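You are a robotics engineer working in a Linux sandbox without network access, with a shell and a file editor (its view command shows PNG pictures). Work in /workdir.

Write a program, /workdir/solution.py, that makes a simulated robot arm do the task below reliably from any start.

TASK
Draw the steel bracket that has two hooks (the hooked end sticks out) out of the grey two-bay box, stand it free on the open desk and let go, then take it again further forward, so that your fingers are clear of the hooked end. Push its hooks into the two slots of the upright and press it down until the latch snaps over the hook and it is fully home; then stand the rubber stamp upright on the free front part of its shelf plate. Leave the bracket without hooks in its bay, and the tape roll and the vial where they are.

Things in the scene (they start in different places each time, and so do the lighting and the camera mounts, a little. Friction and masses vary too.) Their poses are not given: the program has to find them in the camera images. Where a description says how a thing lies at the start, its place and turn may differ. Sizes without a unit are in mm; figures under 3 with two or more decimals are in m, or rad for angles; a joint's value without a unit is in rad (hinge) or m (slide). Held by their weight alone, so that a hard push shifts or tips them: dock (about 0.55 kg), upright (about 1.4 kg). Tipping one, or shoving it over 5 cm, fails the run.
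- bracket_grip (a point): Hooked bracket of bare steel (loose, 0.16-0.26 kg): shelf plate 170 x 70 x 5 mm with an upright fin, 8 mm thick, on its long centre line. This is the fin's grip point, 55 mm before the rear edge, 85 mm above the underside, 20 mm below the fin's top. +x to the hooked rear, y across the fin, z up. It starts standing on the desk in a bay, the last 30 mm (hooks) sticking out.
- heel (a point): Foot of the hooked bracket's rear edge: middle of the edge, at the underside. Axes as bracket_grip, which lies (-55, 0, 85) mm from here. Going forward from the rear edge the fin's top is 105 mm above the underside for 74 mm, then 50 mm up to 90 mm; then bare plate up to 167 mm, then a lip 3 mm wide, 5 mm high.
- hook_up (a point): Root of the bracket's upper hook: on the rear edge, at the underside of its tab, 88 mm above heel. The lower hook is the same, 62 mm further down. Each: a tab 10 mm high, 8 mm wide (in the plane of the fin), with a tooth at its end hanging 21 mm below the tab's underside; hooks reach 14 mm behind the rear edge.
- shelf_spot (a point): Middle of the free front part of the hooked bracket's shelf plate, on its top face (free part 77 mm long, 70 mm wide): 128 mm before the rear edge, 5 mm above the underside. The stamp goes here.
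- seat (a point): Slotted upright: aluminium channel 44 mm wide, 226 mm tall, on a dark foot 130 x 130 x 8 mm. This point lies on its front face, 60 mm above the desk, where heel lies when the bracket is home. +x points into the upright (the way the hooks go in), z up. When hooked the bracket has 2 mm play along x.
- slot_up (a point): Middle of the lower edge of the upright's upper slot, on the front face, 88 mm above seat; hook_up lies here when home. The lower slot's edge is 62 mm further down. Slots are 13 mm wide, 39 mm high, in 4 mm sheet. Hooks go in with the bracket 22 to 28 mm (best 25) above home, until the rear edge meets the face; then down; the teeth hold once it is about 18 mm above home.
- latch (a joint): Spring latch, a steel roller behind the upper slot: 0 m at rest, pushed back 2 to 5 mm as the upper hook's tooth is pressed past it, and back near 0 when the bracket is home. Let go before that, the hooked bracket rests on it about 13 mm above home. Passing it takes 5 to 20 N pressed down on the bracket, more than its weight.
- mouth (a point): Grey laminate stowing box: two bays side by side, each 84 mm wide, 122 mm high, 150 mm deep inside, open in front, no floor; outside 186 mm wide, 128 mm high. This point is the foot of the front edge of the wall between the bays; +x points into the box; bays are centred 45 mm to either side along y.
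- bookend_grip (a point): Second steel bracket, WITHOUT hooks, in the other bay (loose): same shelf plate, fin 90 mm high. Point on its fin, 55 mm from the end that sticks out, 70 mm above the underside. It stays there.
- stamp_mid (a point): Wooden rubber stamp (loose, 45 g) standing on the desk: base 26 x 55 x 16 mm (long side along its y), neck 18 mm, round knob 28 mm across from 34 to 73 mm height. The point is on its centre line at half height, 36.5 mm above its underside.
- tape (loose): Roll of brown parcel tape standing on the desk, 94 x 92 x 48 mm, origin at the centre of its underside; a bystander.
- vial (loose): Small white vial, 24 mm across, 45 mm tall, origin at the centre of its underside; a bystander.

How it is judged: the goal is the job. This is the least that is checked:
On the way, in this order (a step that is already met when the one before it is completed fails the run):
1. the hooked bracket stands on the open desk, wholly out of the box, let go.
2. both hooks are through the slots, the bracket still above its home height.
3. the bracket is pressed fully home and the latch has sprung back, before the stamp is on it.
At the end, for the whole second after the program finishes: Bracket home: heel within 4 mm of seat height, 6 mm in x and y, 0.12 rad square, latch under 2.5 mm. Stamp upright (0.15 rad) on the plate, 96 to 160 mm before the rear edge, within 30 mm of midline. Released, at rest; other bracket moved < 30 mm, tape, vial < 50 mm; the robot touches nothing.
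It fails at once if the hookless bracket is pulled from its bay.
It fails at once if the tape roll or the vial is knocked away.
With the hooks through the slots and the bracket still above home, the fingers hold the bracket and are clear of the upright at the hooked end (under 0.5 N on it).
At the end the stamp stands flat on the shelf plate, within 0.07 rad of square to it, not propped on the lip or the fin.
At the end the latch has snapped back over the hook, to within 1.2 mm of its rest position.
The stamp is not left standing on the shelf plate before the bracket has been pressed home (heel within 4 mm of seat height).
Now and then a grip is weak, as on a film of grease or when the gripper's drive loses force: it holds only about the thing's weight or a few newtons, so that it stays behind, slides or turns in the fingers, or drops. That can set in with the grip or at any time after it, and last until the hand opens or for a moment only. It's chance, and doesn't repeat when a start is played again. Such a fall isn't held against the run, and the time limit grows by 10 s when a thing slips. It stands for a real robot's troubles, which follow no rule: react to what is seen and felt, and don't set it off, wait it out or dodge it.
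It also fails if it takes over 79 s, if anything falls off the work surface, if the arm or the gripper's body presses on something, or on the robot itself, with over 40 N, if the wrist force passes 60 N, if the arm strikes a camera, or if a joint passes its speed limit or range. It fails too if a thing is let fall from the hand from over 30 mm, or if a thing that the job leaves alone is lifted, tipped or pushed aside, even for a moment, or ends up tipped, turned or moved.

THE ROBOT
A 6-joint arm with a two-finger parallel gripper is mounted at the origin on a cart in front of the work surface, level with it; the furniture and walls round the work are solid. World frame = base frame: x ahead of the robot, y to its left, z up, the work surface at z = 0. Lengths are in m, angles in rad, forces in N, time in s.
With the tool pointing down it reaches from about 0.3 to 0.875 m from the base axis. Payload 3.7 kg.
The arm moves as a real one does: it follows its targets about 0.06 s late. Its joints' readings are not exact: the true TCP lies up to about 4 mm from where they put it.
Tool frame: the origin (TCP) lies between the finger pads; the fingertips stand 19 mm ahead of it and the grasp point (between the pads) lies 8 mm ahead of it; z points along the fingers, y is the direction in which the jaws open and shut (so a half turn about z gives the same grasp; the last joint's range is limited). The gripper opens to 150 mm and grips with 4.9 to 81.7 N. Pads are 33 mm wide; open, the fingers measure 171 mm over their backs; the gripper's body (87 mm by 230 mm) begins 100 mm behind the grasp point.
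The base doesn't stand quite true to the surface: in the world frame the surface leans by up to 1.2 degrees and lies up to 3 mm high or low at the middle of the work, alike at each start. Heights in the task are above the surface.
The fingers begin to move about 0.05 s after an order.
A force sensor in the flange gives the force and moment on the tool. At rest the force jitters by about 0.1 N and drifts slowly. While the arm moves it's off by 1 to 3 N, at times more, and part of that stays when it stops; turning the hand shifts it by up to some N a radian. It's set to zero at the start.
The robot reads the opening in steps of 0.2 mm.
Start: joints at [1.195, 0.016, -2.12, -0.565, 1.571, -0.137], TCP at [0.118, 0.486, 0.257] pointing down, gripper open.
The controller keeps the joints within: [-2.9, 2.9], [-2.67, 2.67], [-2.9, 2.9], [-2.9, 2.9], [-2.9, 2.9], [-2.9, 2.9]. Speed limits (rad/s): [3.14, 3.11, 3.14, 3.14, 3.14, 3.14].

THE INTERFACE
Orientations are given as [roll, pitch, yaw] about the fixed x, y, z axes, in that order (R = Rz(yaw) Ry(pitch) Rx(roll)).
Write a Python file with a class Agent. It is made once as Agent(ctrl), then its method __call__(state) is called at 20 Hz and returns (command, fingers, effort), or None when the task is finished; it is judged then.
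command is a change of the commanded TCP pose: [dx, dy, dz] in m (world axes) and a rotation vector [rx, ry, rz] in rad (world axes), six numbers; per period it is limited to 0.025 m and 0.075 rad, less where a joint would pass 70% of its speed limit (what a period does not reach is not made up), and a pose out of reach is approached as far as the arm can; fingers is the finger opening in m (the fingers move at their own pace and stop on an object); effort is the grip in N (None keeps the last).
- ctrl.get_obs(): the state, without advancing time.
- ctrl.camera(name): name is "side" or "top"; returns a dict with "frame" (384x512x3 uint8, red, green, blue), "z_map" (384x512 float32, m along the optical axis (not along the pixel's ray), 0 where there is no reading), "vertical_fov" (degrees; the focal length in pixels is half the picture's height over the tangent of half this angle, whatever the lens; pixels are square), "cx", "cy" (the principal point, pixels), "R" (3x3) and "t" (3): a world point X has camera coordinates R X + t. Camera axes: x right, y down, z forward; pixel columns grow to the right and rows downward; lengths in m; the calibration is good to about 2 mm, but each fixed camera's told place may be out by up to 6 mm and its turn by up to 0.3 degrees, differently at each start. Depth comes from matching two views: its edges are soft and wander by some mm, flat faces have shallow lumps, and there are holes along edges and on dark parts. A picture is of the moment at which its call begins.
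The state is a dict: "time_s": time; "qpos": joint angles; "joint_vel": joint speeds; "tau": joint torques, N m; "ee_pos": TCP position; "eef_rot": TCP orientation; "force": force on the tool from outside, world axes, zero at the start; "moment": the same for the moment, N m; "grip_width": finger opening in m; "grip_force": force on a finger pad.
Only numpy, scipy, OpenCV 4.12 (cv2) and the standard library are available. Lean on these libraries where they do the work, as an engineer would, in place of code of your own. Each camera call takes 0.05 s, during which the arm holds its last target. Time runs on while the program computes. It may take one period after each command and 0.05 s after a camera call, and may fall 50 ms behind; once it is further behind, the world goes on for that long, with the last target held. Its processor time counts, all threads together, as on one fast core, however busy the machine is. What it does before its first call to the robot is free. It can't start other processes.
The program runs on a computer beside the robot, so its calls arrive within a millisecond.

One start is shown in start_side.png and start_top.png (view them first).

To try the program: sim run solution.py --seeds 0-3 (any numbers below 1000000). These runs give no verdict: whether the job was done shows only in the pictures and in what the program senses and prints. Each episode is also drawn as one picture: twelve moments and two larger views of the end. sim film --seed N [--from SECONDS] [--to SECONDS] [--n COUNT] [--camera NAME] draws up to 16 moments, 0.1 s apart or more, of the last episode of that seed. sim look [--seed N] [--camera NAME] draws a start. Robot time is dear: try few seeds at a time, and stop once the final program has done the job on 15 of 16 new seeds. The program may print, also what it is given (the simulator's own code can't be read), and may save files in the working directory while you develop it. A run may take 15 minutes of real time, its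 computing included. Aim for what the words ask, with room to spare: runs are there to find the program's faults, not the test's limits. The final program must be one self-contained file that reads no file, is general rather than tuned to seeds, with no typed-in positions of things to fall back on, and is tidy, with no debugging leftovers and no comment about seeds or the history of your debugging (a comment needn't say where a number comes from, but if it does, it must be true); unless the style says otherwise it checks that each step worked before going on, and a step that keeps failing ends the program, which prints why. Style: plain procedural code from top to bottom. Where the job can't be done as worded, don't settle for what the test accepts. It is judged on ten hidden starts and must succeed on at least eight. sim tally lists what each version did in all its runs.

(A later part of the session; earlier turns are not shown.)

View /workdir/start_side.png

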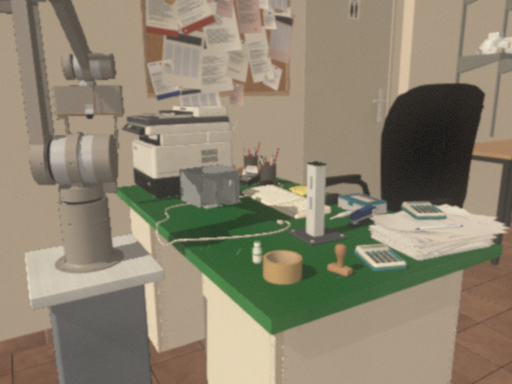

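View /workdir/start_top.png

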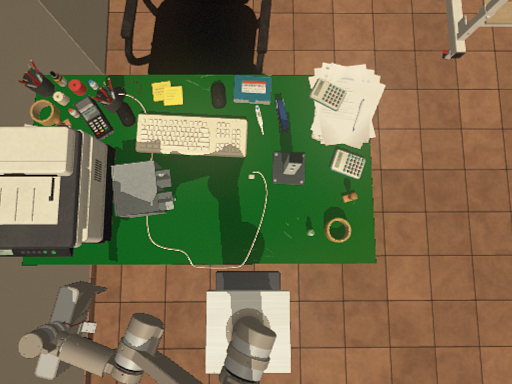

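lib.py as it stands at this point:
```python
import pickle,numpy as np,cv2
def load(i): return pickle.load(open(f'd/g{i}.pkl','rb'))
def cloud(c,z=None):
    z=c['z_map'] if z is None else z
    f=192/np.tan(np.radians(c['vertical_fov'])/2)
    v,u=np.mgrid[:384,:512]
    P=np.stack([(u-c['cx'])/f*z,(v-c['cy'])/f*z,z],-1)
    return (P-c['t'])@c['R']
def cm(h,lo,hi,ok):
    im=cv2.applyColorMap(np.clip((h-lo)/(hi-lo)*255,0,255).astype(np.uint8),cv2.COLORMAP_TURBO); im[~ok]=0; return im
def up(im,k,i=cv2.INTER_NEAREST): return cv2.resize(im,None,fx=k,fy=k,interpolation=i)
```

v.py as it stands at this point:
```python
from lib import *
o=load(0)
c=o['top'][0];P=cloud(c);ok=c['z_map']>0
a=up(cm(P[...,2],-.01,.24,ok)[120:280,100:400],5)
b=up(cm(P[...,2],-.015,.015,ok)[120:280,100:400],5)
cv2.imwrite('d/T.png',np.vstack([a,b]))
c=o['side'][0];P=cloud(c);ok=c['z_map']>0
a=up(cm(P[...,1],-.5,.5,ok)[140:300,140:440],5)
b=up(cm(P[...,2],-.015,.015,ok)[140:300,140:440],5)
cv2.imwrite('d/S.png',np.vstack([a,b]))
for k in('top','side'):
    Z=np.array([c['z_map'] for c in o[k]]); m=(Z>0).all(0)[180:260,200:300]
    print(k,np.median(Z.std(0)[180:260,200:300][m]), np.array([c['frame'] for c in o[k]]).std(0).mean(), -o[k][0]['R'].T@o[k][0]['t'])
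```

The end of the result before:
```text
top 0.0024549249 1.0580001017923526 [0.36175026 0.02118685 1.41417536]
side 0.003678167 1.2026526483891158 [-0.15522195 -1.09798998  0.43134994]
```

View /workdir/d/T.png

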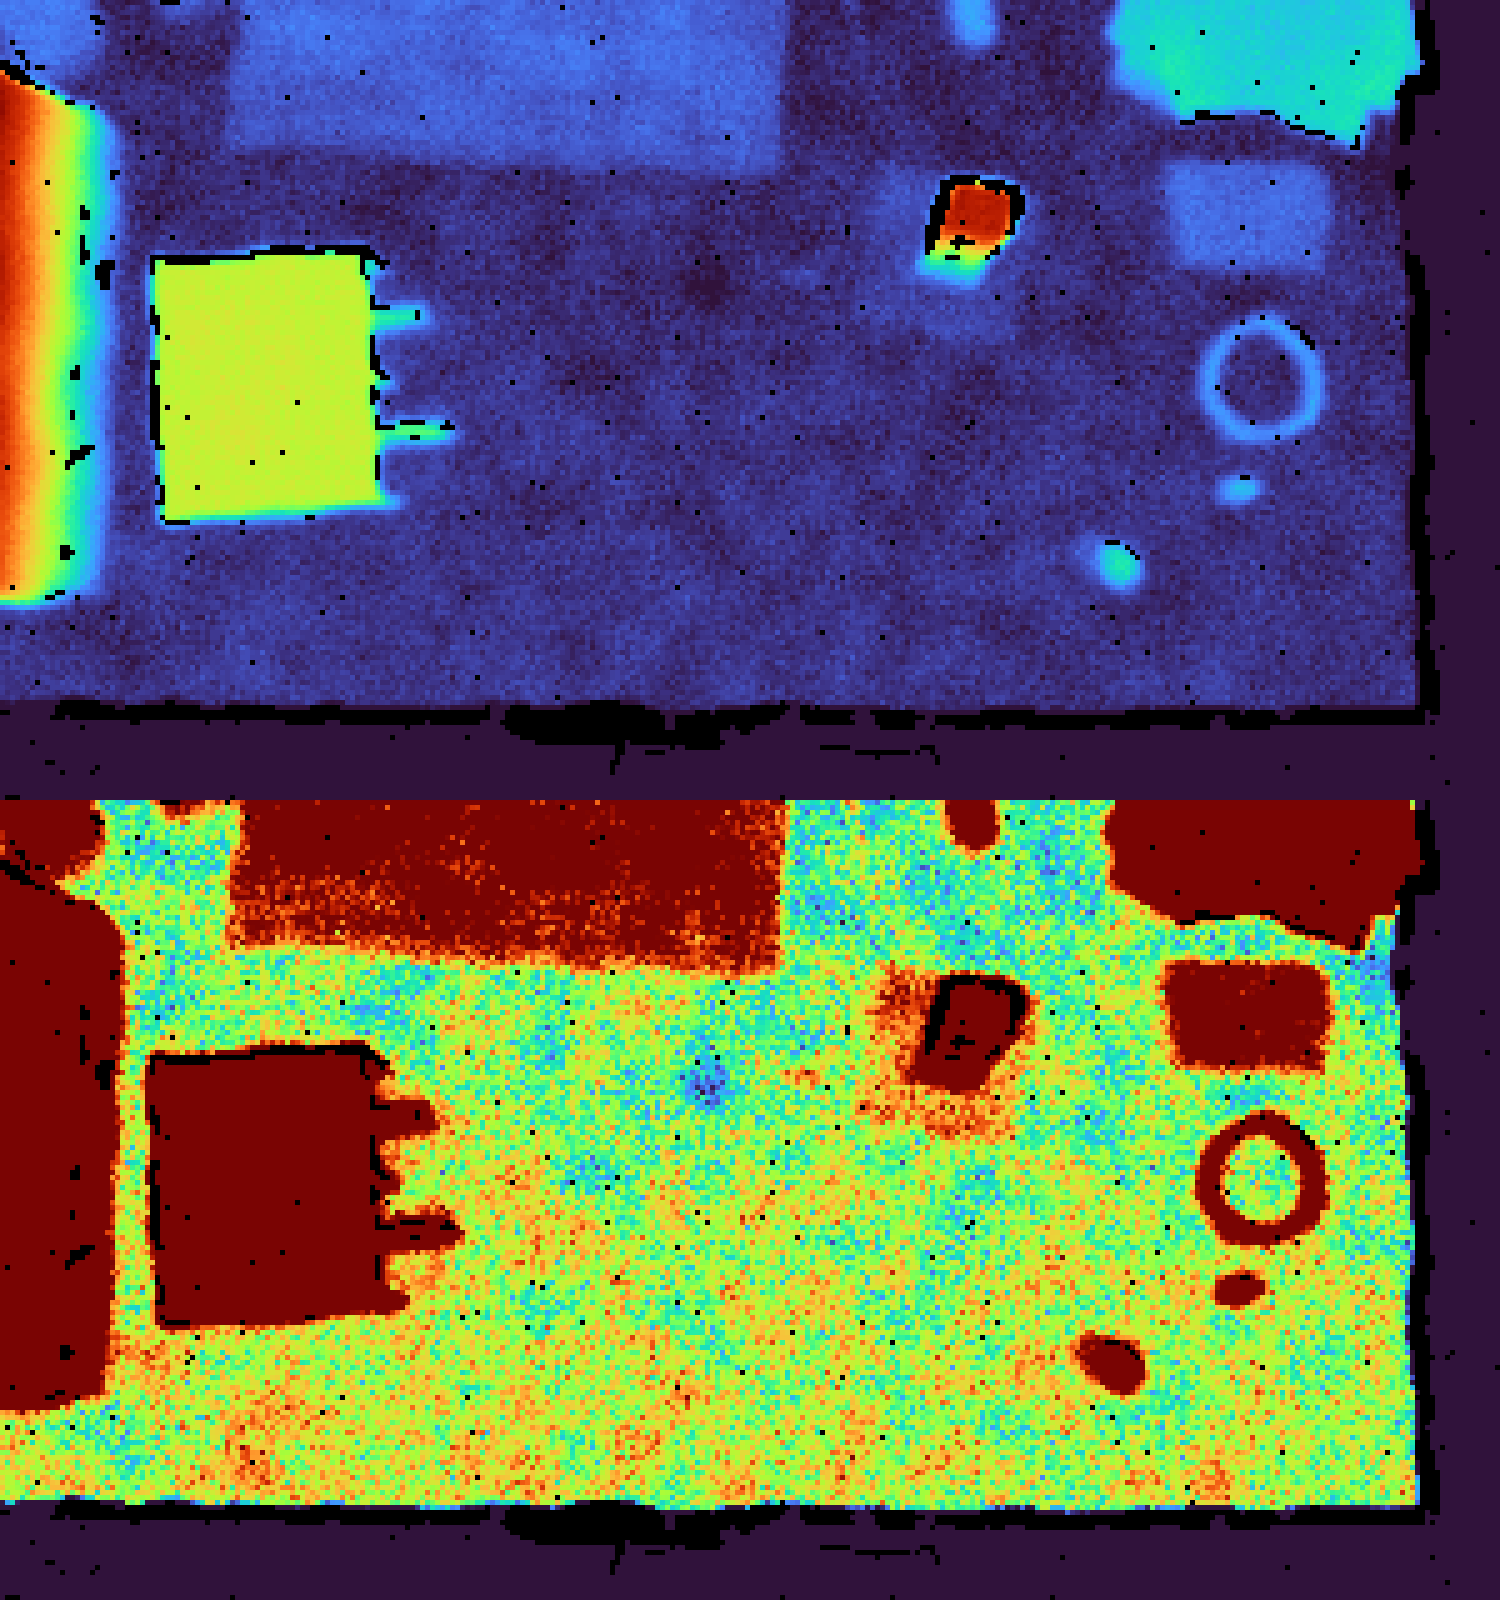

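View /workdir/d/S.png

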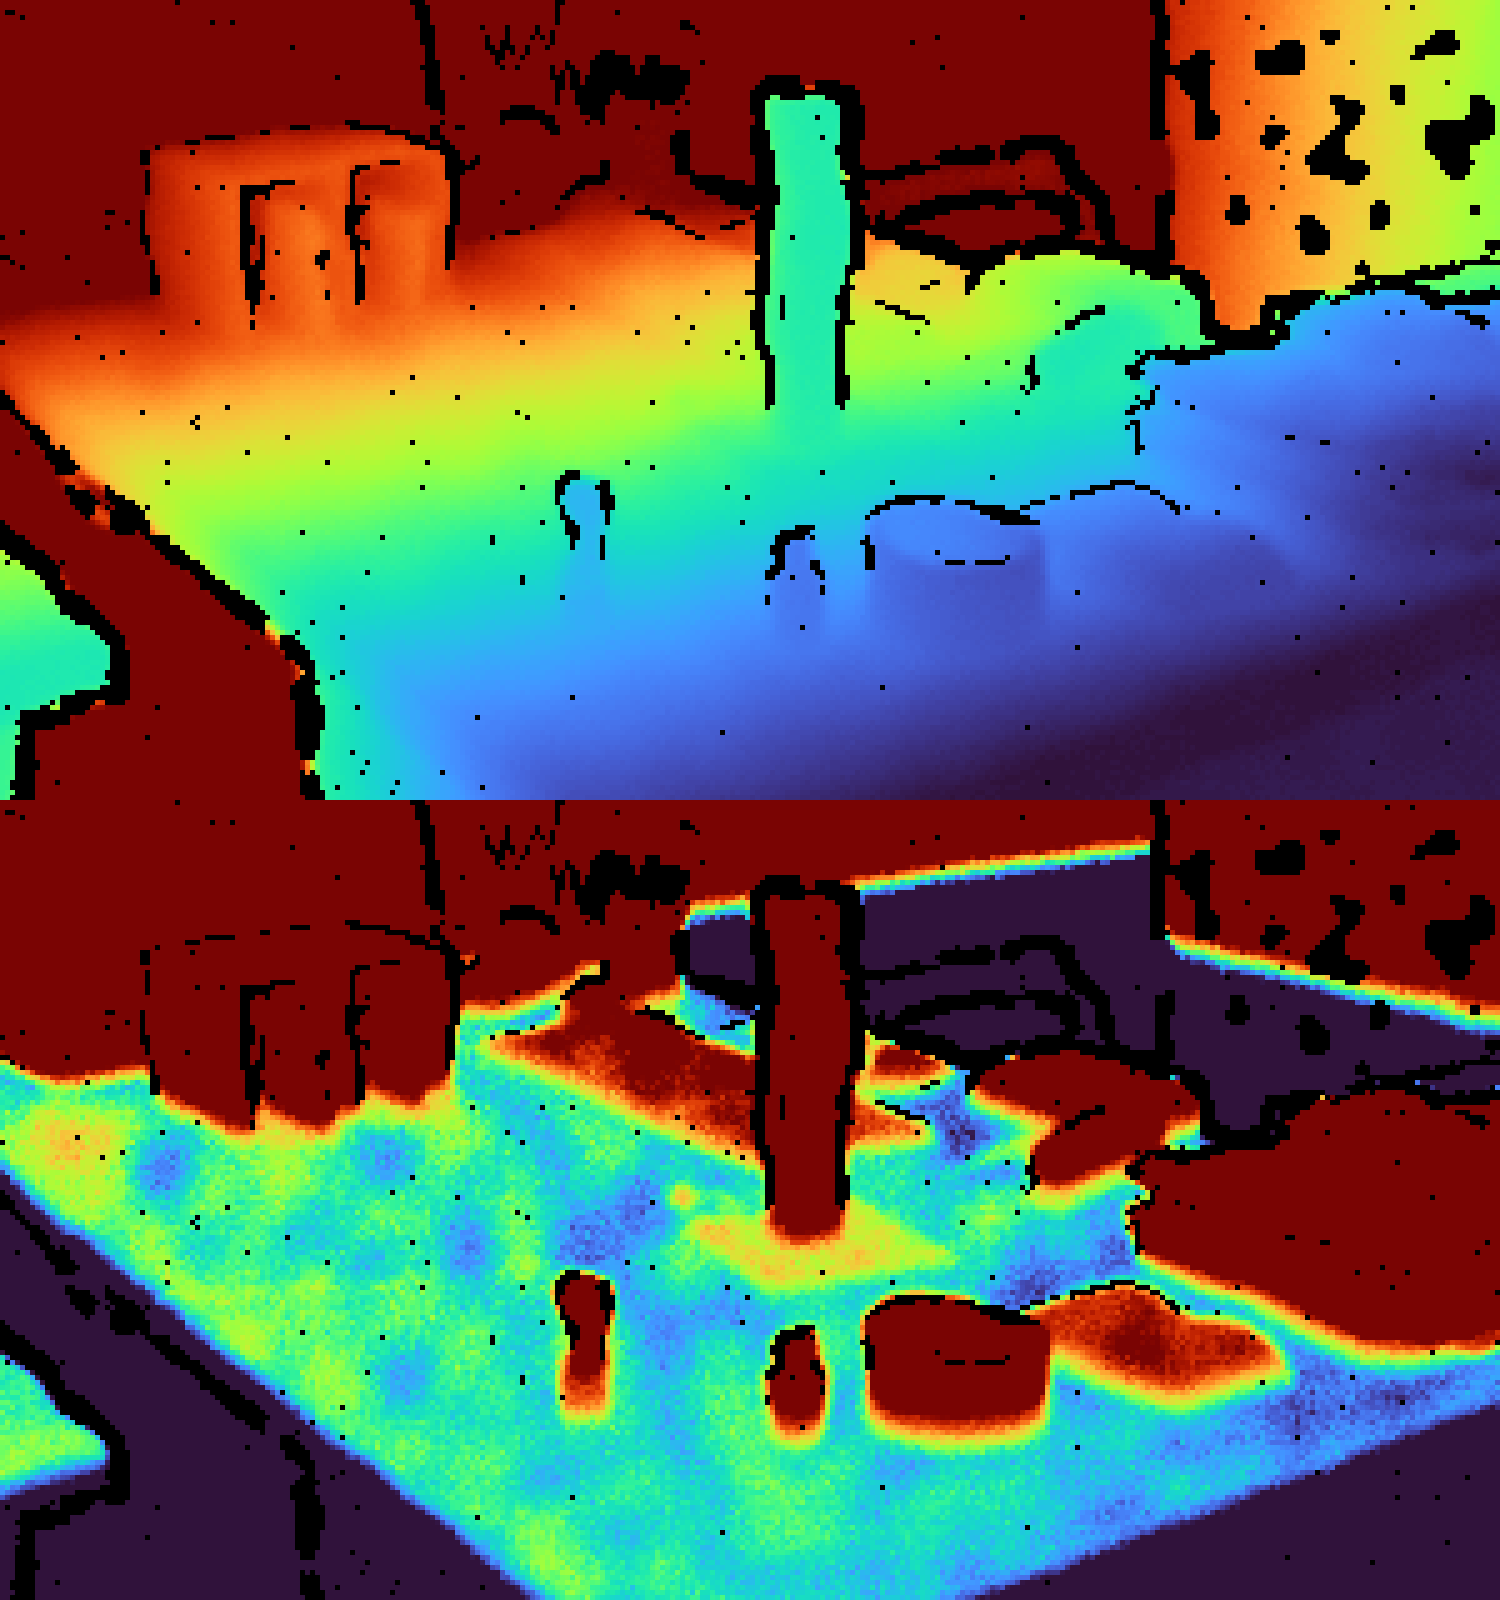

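```bash
cd /workdir; cat > v.py <<'E'
from lib import *
def plane(c):
    P=cloud(c); F=c['frame'].astype(float); g=(F[...,1]>1.5*F[...,0])&(F[...,1]>1.5*F[...,2])&(c['z_map']>0)&(abs(P[...,2])<.03)
    g=cv2.erode(g.astype(np.uint8),np.ones((5,5)))>0
    Q=P[g]; return np.linalg.lstsq(np.c_[Q[:,:2]-[.5,0],np.ones(len(Q))],Q[:,2],rcond=None)[0]
def ortho(c,im,x0,x1,y0,y1,z,r=.0005):
    X,Y=np.meshgrid(np.arange(x1,x0,-r),np.arange(y1,y0,-r),indexing='ij')
    p=np.stack([X,Y,0*X+z],-1)@c['R'].T+c['t'];f=192/np.tan(np.radians(c['vertical_fov'])/2)
    return cv2.remap(im,(p[...,0]/p[...,2]*f+c['cx']).astype('f4'),(p[...,1]/p[...,2]*f+c['cy']).astype('f4'),cv2.INTER_CUBIC)
rows=[]
for i in range(6):
    o=load(i);c=o['top'][0]
    print(plane(c).round(4),plane(o['side'][0]).round(4))
    F=np.mean([k['frame'] for k in o['top']],0).astype('u1')[...,::-1]
    Z=np.ma.masked_equal([k['z_map'] for k in o['top']],0).mean(0).filled(0)
    H=cm(cloud(c,Z)[...,2],0,.14,Z>0)
    if i<4: rows.append(np.hstack([ortho(c,F,.38,.64,.2,.48,.1,.0006),ortho(c,H,.38,.64,.2,.48,.1,.0006),ortho(c,F,.48,.74,-.3,-.05,.008,.0006)]))
cv2.imwrite('d/T.png',np.vstack(rows))
c=load(0)['top'][0];P=cloud(c);m=(c['z_map']>0)&(P[...,2]>.16)&(P[...,0]>.22)&(P[...,1]>.3)&(P[...,0]<.8);print(P[m].min(0),P[m].max(0))
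E
python3 v.py
cat > exp1.py <<'E'
import numpy as np, pickle
from scipy.spatial.transform import Rotation as Rot
class Agent:
    def __init__(s, ctrl): s.c=ctrl; s.g=s.run(); s.log=[]; s.im=[]
    def __call__(s, st):
        s.st=st; r=next(s.g,None)
        if r is None: pickle.dump((s.log,s.im),open('/workdir/d/e1.pkl','wb'))
        else: s.log.append((s.tag,s.p.copy(),st))
        return r
    def mv(s,p,yaw,T):
        p0=s.p.copy();y0=s.y;n=int(T*20)
        for i in range(1,n+1):
            u=i/n;u=u*u*(3-2*u);q=p0+(np.array(p)-p0)*u;y=y0+(yaw-y0)*u
            d=np.r_[q-s.p,0,0,y-s.y];s.p=q;s.y=y
            yield d,s.w,20
    def hold(s,n):
        for i in range(n): yield np.zeros(6),s.w,20
    def run(s):
        s.p=s.st['ee_pos'].copy();s.y=s.st['eef_rot'][2];s.w=.05;s.tag='a'
        yield from s.mv([.35,.2,.26],-.3,1.8)
        yield from s.mv([.45,.05,.05],-1.57,1.5)
        s.tag='h';yield from s.hold(10)
        s.im.append((s.st,s.c.camera('side'),s.c.camera('top')))
        s.w=0;s.tag='close';yield from s.hold(15)
        s.tag='b';yield from s.mv([.45,.05,.03],-1.57,.5)
        yield from s.hold(5)
        f0=s.st['force'][2];s.tag='probe'
        while s.st['force'][2]-f0<12 and s.p[2]>0:
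            s.p[2]-=.0004; yield np.r_[0,0,-.0004,0,0,0],s.w,20
        s.tag='h2';yield from s.hold(8)
        s.tag='c';yield from s.mv([.45,.05,.3],-1.57,1)
        s.w=.04
        yield from s.mv([.35,-.5,.3],-.5,2)
        yield from s.hold(5)
        s.im.append((s.st,s.c.camera('side'),s.c.camera('top')))
        yield from s.mv([.35,-.5,.3],1.07,1.7)
        yield from s.hold(5)
        s.im.append((s.st,s.c.camera('side'),s.c.camera('top')))
E
sim run exp1.py --seeds 0
cat > v2.py <<'E'
from lib import *
np.set_printoptions(precision=2,suppress=True,linewidth=200)
L,I=pickle.load(open('d/e1.pkl','rb'))
for k,(t,p,s) in enumerate(L):
    if k%3==0 or t in('close','h2') or (t=='probe' and s['force'][2]>1): print(t,round(s['time_s'],2),p*1e3,(s['ee_pos']-p)*1e3,s['force'],s['moment'],round(s['grip_width']*1e3,1),round(s['grip_force'],2))
cv2.imwrite('d/S.png',up(np.vstack([np.hstack([a['frame'],b['frame']]) for _,a,b in I])[...,::-1],1.6,cv2.INTER_CUBIC))
E
python3 v2.py
```

View /workdir/d/T.png

View /workdir/d/S.png

```text
[-0.0093  0.0013 -0.0001] [-0.0094  0.0066 -0.0057]
[-0.0081  0.0043 -0.0087] [-0.0059  0.0018 -0.0046]
[-0.0052  0.0025 -0.0015] [-0.0044  0.0097  0.0033]
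[-0.0084 -0.0029 -0.0028] [-0.0049 -0.0003 -0.0067]
[-0.0109  0.001  -0.0013] [-0.0065  0.007  -0.0035]
[-0.0094  0.0008 -0.0019] [-0.0069  0.0087  0.0034]
[0.22013365 0.43498735 0.16002332] [0.799909   0.88304803 0.46999303]
seed 0: ran (13.95 s)
  peaks (forces smoothed over 0.04 s; joint_speed as a share of its limit): {'wrist_N': 22.03, 'joint_speed': 0.62}
seed 0 drawn, picture: /workdir/pics/film_7_0.png
1 run
a 0.0 [118.71 485.02 257.19] [-0.53  0.65 -0.01] [0. 0. 0.] [-0. -0.  0.] 149.9 0.0
a 0.15 [126.14 475.87 257.28] [-6.15  8.13  0.11] [-0.7   1.42  0.22] [0.08 0.07 0.02] 139.1 0.0
a 0.3 [141.07 457.47 257.46] [-11.01  13.77  -0.12] [-0.68  0.65  0.5 ] [0.04 0.04 0.01] 113.5 0.0
a 0.45 [161.91 431.79 257.72] [-14.53  18.58   0.31] [1.57 0.37 0.93] [ 0.02 -0.02 -0.  ] 86.8 0.0
a 0.6 [187.04 400.82 258.02] [-17.2   21.8    0.33] [ 1.44 -0.88 -0.02] [-0.02 -0.07  0.  ] 60.3 0.0
a 0.75 [214.86 366.54 258.36] [-18.79  23.69   0.42] [ 1.83 -2.76  1.  ] [-0.04 -0.14 -0.03] 50.3 0.0
a 0.9 [243.74 330.94 258.71] [-19.26  24.29   0.56] [ 4.45 -3.93 -0.45] [-0.1  -0.18 -0.04] 50.1 0.0
a 1.05 [272.09 296.01 259.05] [-18.62  23.55   0.7 ] [ 6.29 -4.59  0.16] [-0.19 -0.25 -0.05] 49.9 0.0
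a 1.2 [298.3  263.71 259.37] [-16.89  21.42   0.8 ] [ 8.24 -5.34 -0.72] [-0.25 -0.25 -0.07] 49.9 0.0
a 1.35 [320.75 236.05 259.64] [-14.05  17.94   0.86] [ 6.7  -7.38 -1.82] [-0.32 -0.28 -0.09] 49.9 0.0
a 1.5 [337.83 215.   259.85] [-10.87  12.79   0.62] [ 7.62 -8.52 -0.17] [-0.36 -0.28 -0.1 ] 49.9 0.0
a 1.65 [347.93 202.55 259.97] [-6.39  6.53  0.38] [ 7.86 -9.87  0.49] [-0.41 -0.31 -0.12] 49.9 0.0
a 1.8 [350.33 199.51 259.32] [-1.1   0.64  1.03] [  7.18 -11.32  -0.27] [-0.45 -0.28 -0.12] 49.9 0.0
a 1.95 [354.86 192.71 249.8 ] [-2.74  6.09  9.49] [  7.6  -10.23   0.65] [-0.34 -0.23 -0.11] 49.9 0.0
a 2.1 [363.79 179.31 231.04] [-5.96 10.73 15.25] [  6.12 -11.44   1.33] [-0.4  -0.2  -0.13] 49.9 0.0
a 2.25 [375.93 161.11 205.56] [-8.06 13.64 19.28] [  6.47 -12.68   1.61] [-0.44 -0.2  -0.14] 49.9 0.0
a 2.4 [390.06 139.91 175.88] [-9.33 15.33 21.72] [  5.43 -14.05  -0.57] [-0.5  -0.19 -0.16] 49.9 0.0
a 2.55 [404.99 117.51 144.52] [-9.84 15.79 22.35] [  4.18 -15.45   0.23] [-0.56 -0.17 -0.16] 49.9 0.0
a 2.7 [419.53  95.71 114.  ] [-9.65 15.04 21.05] [  2.85 -15.42  -1.12] [-0.61 -0.12 -0.16] 49.9 0.0
a 2.85 [432.46  76.31  86.84] [-8.7  13.12 17.9 ] [  1.98 -18.65   0.83] [-0.63 -0.07 -0.17] 49.9 0.0
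a 3.0 [442.59  61.11  65.56] [-7.51 10.   12.78] [ -0.51 -19.91   0.27] [-0.68 -0.01 -0.16] 49.9 0.0
a 3.15 [448.73  51.91  52.68] [-5.17  5.73  6.27] [ -0.37 -18.07  -0.84] [-0.68 -0.   -0.17] 49.9 0.0
h 3.3 [450.  50.  50.] [-1.78  0.74 -0.75] [ -1.26 -18.47  -0.84] [-0.67  0.02 -0.18] 49.9 0.0
h 3.45 [450.  50.  50.] [-0.53  0.13 -0.36] [ -1.93 -17.96   0.2 ] [-0.66  0.07 -0.16] 49.9 0.0
h 3.6 [450.  50.  50.] [-0.02  0.11  0.55] [ -2.17 -17.69  -0.36] [-0.63  0.06 -0.16] 49.9 0.0
h 3.75 [450.  50.  50.] [0.17 0.1  0.66] [ -1.81 -17.8   -0.61] [-0.64  0.05 -0.17] 49.9 0.0
close 3.8 [450.  50.  50.] [0.17 0.1  0.65] [ -1.87 -17.87  -0.42] [-0.63  0.06 -0.15] 49.9 0.0
close 3.95 [450.  50.  50.] [0.2  0.1  0.67] [ -1.86 -17.83  -0.37] [-0.63  0.07 -0.17] 49.9 0.0
close 4.0 [450.  50.  50.] [0.23 0.1  0.69] [ -2.11 -17.72  -0.5 ] [-0.65  0.06 -0.17] 46.2 0.0
close 4.05 [450.  50.  50.] [0.23 0.09 0.69] [ -1.86 -17.96  -0.56] [-0.63  0.06 -0.18] 39.1 0.0
close 4.1 [450.  50.  50.] [0.24 0.1  0.69] [ -1.95 -18.02  -0.34] [-0.62  0.06 -0.18] 30.8 0.0
close 4.15 [450.  50.  50.] [0.23 0.09 0.68] [ -2.17 -17.56  -0.23] [-0.65  0.05 -0.17] 22.1 0.0
close 4.2 [450.  50.  50.] [0.23 0.1  0.68] [ -1.89 -17.75  -0.24] [-0.65  0.06 -0.17] 13.5 0.0
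close 4.25 [450.  50.  50.] [0.24 0.09 0.68] [ -1.87 -17.71  -0.26] [-0.65  0.07 -0.17] 5.2 0.0
close 4.3 [450.  50.  50.] [0.24 0.09 0.68] [ -1.93 -17.8   -0.19] [-0.64  0.06 -0.16] 2.0 0.0
close 4.35 [450.  50.  50.] [0.24 0.1  0.69] [ -1.91 -17.98  -0.12] [-0.65  0.07 -0.17] 0.7 0.0
close 4.4 [450.  50.  50.] [0.22 0.1  0.68] [ -2.12 -17.76  -0.09] [-0.64  0.07 -0.16] 0.4 0.0
close 4.45 [450.  50.  50.] [0.24 0.1  0.68] [ -1.92 -17.73  -0.3 ] [-0.64  0.07 -0.17] 0.4 0.0
close 4.5 [450.  50.  50.] [0.25 0.09 0.7 ] [ -1.75 -17.82  -0.2 ] [-0.64  0.07 -0.16] 0.4 0.0
close 4.55 [450.  50.  50.] [0.25 0.09 0.7 ] [ -1.85 -17.71  -0.13] [-0.64  0.07 -0.18] 0.4 0.0
close 4.6 [450.  50.  50.] [0.25 0.1  0.69] [ -1.79 -17.7   -0.36] [-0.64  0.07 -0.16] 0.4 0.0
b 4.75 [450.    50.    45.68] [0.88 0.07 5.26] [ -1.94 -18.53   0.51] [-0.64  0.06 -0.16] 0.4 0.0
b 4.9 [450.    50.    37.04] [1.89 0.03 8.21] [ -0.95 -18.35   0.63] [-0.65  0.05 -0.17] 0.4 0.0
b 5.05 [450.    50.    30.56] [0.08 0.09 3.8 ] [ -1.33 -18.42   0.02] [-0.65  0.04 -0.17] 0.4 0.0
b 5.2 [450.  50.  30.] [-0.69  0.12 -1.  ] [ -1.86 -18.57  -0.27] [-0.65  0.05 -0.17] 0.4 0.0
b 5.35 [450.  50.  30.] [-0.26  0.11 -0.37] [ -1.34 -17.89   0.68] [-0.66  0.05 -0.17] 0.4 0.0
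probe 5.5 [450.   50.   28.8] [0.37 0.09 1.56] [ -1.82 -18.45  -0.14] [-0.65  0.04 -0.18] 0.4 0.0
probe 5.65 [450.   50.   27.6] [0.59 0.08 1.94] [ -1.87 -18.1    0.32] [-0.64  0.05 -0.17] 0.4 0.0
probe 5.8 [450.   50.   26.4] [0.21 0.1  1.4 ] [ -1.27 -18.06   0.03] [-0.65  0.04 -0.16] 0.4 0.0
probe 5.95 [450.   50.   25.2] [0.1  0.18 1.18] [ -0.79 -18.31   0.19] [-0.64  0.05 -0.18] 0.4 0.0
probe 6.1 [450.  50.  24.] [0.07 0.19 1.13] [ -1.18 -17.52   0.25] [-0.65  0.04 -0.16] 0.4 0.0
probe 6.25 [450.   50.   22.8] [0.05 0.18 1.1 ] [ -1.39 -18.14   0.15] [-0.65  0.04 -0.15] 0.4 0.0
probe 6.4 [450.   50.   21.6] [0.04 0.18 1.09] [ -1.23 -18.18   0.09] [-0.65  0.04 -0.17] 0.4 0.0
probe 6.55 [450.   50.   20.4] [0.04 0.17 1.08] [ -1.53 -18.35   0.33] [-0.65  0.06 -0.17] 0.4 0.0
probe 6.7 [450.   50.   19.2] [0.06 0.18 1.09] [ -1.   -17.82   0.48] [-0.63  0.05 -0.18] 0.4 0.0
probe 6.8 [450.   50.   18.4] [0.05 0.18 1.1 ] [ -2.   -17.88   1.51] [-0.63  0.12 -0.18] 0.4 0.81
h2 6.85 [450.   50.   18.4] [0.08 0.17 1.03] [-12.26 -17.93  20.76] [-0.6   2.85 -0.15] 0.4 10.16
h2 6.9 [450.   50.   18.4] [0.05 0.19 1.03] [-12.   -18.02  21.54] [-0.6   2.64 -0.16] 0.4 10.43
h2 6.95 [450.   50.   18.4] [0.05 0.17 1.03] [-11.18 -17.65  20.02] [-0.59  2.48 -0.15] 0.4 9.75
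h2 7.0 [450.   50.   18.4] [0.04 0.18 1.03] [-11.14 -17.41  19.89] [-0.6   2.48 -0.16] 0.4 9.77
h2 7.05 [450.   50.   18.4] [0.05 0.17 1.03] [-11.03 -17.91  20.  ] [-0.6   2.51 -0.15] 0.4 9.77
h2 7.1 [450.   50.   18.4] [0.06 0.18 1.03] [-11.12 -17.54  19.86] [-0.6   2.49 -0.14] 0.4 9.77
h2 7.15 [450.   50.   18.4] [0.04 0.17 1.03] [-11.27 -17.83  19.66] [-0.61  2.5  -0.15] 0.4 9.78
h2 7.2 [450.   50.   18.4] [0.05 0.17 1.04] [-11.09 -17.59  19.73] [-0.62  2.49 -0.14] 0.4 9.77
c 7.3 [450.    50.    26.28] [ 0.03  0.17 -6.81] [ -4.35 -17.81   7.26] [-0.63  0.76 -0.17] 0.4 3.61
c 7.45 [450.   50.   62.4] [ -4.07   0.34 -32.1 ] [ -1.77 -17.19  -2.65] [-0.67  0.05 -0.17] 0.4 0.0
c 7.6 [450.    50.   117.52] [ -3.5    0.33 -43.37] [ -1.21 -17.79  -2.26] [-0.64  0.02 -0.16] 0.4 0.0
c 7.75 [450.    50.   180.25] [ -1.83   0.26 -44.83] [ -2.59 -17.93  -0.1 ] [-0.65  0.04 -0.18] 0.4 0.0
c 7.9 [450.    50.   239.17] [ -0.33   0.2  -38.53] [ -1.26 -16.57   1.09] [-0.64  0.05 -0.17] 0.4 0.0
c 8.05 [450.    50.   282.89] [  0.62   0.16 -25.65] [ -1.75 -17.35  -0.51] [-0.64  0.04 -0.16] 0.4 0.0
c 8.2 [450.  50. 300.] [ 1.43  0.13 -5.84] [ -2.17 -17.72   1.56] [-0.65  0.05 -0.17] 0.4 0.0
c 8.35 [448.4   41.18 300.  ] [2.51 8.28 1.73] [ -1.74 -18.06   1.07] [-0.58  0.05 -0.17] 4.3 0.0
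c 8.5 [443.93  16.59 300.  ] [ 2.83 19.39 -2.11] [ -0.71 -16.42  -0.31] [-0.55  0.03 -0.15] 28.2 0.0
c 8.65 [437.09 -21.   300.  ] [ 4.54 27.8  -1.91] [ -0.38 -19.42  -1.3 ] [-0.57 -0.   -0.18] 39.5 0.0
c 8.8 [428.4 -68.8 300. ] [ 5.78 34.29 -1.67] [  1.33 -16.55  -0.8 ] [-0.58 -0.03 -0.17] 39.9 0.0
c 8.95 [ 418.36 -124.02  300.  ] [ 6.59 38.91 -1.49] [ -0.76 -18.67  -0.78] [-0.64 -0.08 -0.16] 39.9 0.0
c 9.1 [ 407.47 -183.89  300.  ] [ 5.91 42.27 -1.88] [  1.01 -17.16  -0.37] [-0.59 -0.09 -0.17] 39.9 0.0
c 9.25 [ 396.25 -245.61  300.  ] [ 6.22 43.2  -1.68] [  3.28 -16.54   0.19] [-0.59 -0.11 -0.16] 39.9 0.0
c 9.4 [ 385.2 -306.4  300. ] [ 6.1  42.27 -1.8 ] [  2.16 -16.26   1.62] [-0.6  -0.14 -0.16] 39.9 0.0
c 9.55 [ 374.82 -363.48  300.  ] [ 5.68 39.45 -1.98] [  5.23 -15.12  -1.03] [-0.57 -0.17 -0.14] 39.9 0.0
c 9.7 [ 365.62 -414.06  300.  ] [ 5.1  34.54 -2.04] [  5.73 -14.16  -0.59] [-0.56 -0.19 -0.14] 39.9 0.0
c 9.85 [ 358.12 -455.36  300.  ] [ 4.23 27.56 -1.9 ] [  5.62 -14.12   0.69] [-0.54 -0.2  -0.12] 39.9 0.0
c 10.0 [ 352.8 -484.6  300. ] [ 2.79 19.   -2.11] [  6.06 -12.4   -1.  ] [-0.55 -0.21 -0.12] 39.9 0.0
c 10.15 [ 350.18 -498.99  300.  ] [ 0.99  8.57 -2.29] [  6.53 -12.44  -0.79] [-0.54 -0.24 -0.14] 39.9 0.0
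c 10.3 [ 350. -500.  300.] [-0.35  0.45 -1.9 ] [  6.61 -13.55   0.  ] [-0.52 -0.23 -0.15] 39.9 0.0
c 10.45 [ 350. -500.  300.] [-0.38  0.47 -1.2 ] [  6.53 -12.26  -0.47] [-0.45 -0.25 -0.12] 39.9 0.0
c 10.7 [ 350. -500.  300.] [-0.15  0.31 -0.11] [  7.13 -12.65   0.19] [-0.45 -0.24 -0.13] 39.9 0.0
c 10.85 [ 350. -500.  300.] [-0.02  0.25  0.11] [  6.3  -12.43  -0.61] [-0.44 -0.24 -0.13] 39.9 0.0
c 11.0 [ 350. -500.  300.] [-0.01  0.26  0.1 ] [  7.38 -11.26  -1.06] [-0.39 -0.25 -0.12] 39.9 0.0
c 11.15 [ 350. -500.  300.] [-0.02  0.25  0.1 ] [ 6.63 -9.71 -1.  ] [-0.36 -0.25 -0.12] 39.9 0.0
c 11.3 [ 350. -500.  300.] [-0.01  0.26  0.11] [ 6.69 -8.7   0.17] [-0.3  -0.25 -0.09] 39.9 0.0
c 11.45 [ 350. -500.  300.] [-0.04  0.25  0.1 ] [ 6.98 -6.82 -1.47] [-0.25 -0.27 -0.06] 39.9 0.0
c 11.6 [ 350. -500.  300.] [-0.02  0.25  0.1 ] [ 5.64 -4.57 -0.06] [-0.17 -0.21 -0.05] 39.9 0.0
c 11.75 [ 350. -500.  300.] [-0.02  0.26  0.08] [ 5.54 -4.17 -0.13] [-0.11 -0.19 -0.03] 39.9 0.0
c 11.9 [ 350. -500.  300.] [-0.02  0.25  0.11] [ 5.03 -2.28 -0.48] [-0.07 -0.18 -0.03] 39.9 0.0
c 12.05 [ 350. -500.  300.] [-0.03  0.25  0.1 ] [ 2.95 -0.75 -1.09] [-0.04 -0.12 -0.01] 39.9 0.0
c 12.2 [ 350. -500.  300.] [-0.03  0.26  0.09] [ 2.58 -0.76  0.12] [-0.02 -0.08 -0.01] 39.9 0.0
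c 12.35 [ 350. -500.  300.] [-0.03  0.26  0.09] [ 2.07 -0.   -0.25] [-0.01 -0.07 -0.  ] 39.9 0.0
c 12.5 [ 350. -500.  300.] [0.03 0.16 0.24] [ 2.13 -0.06  0.05] [-0.01 -0.09 -0.03] 39.9 0.0
```

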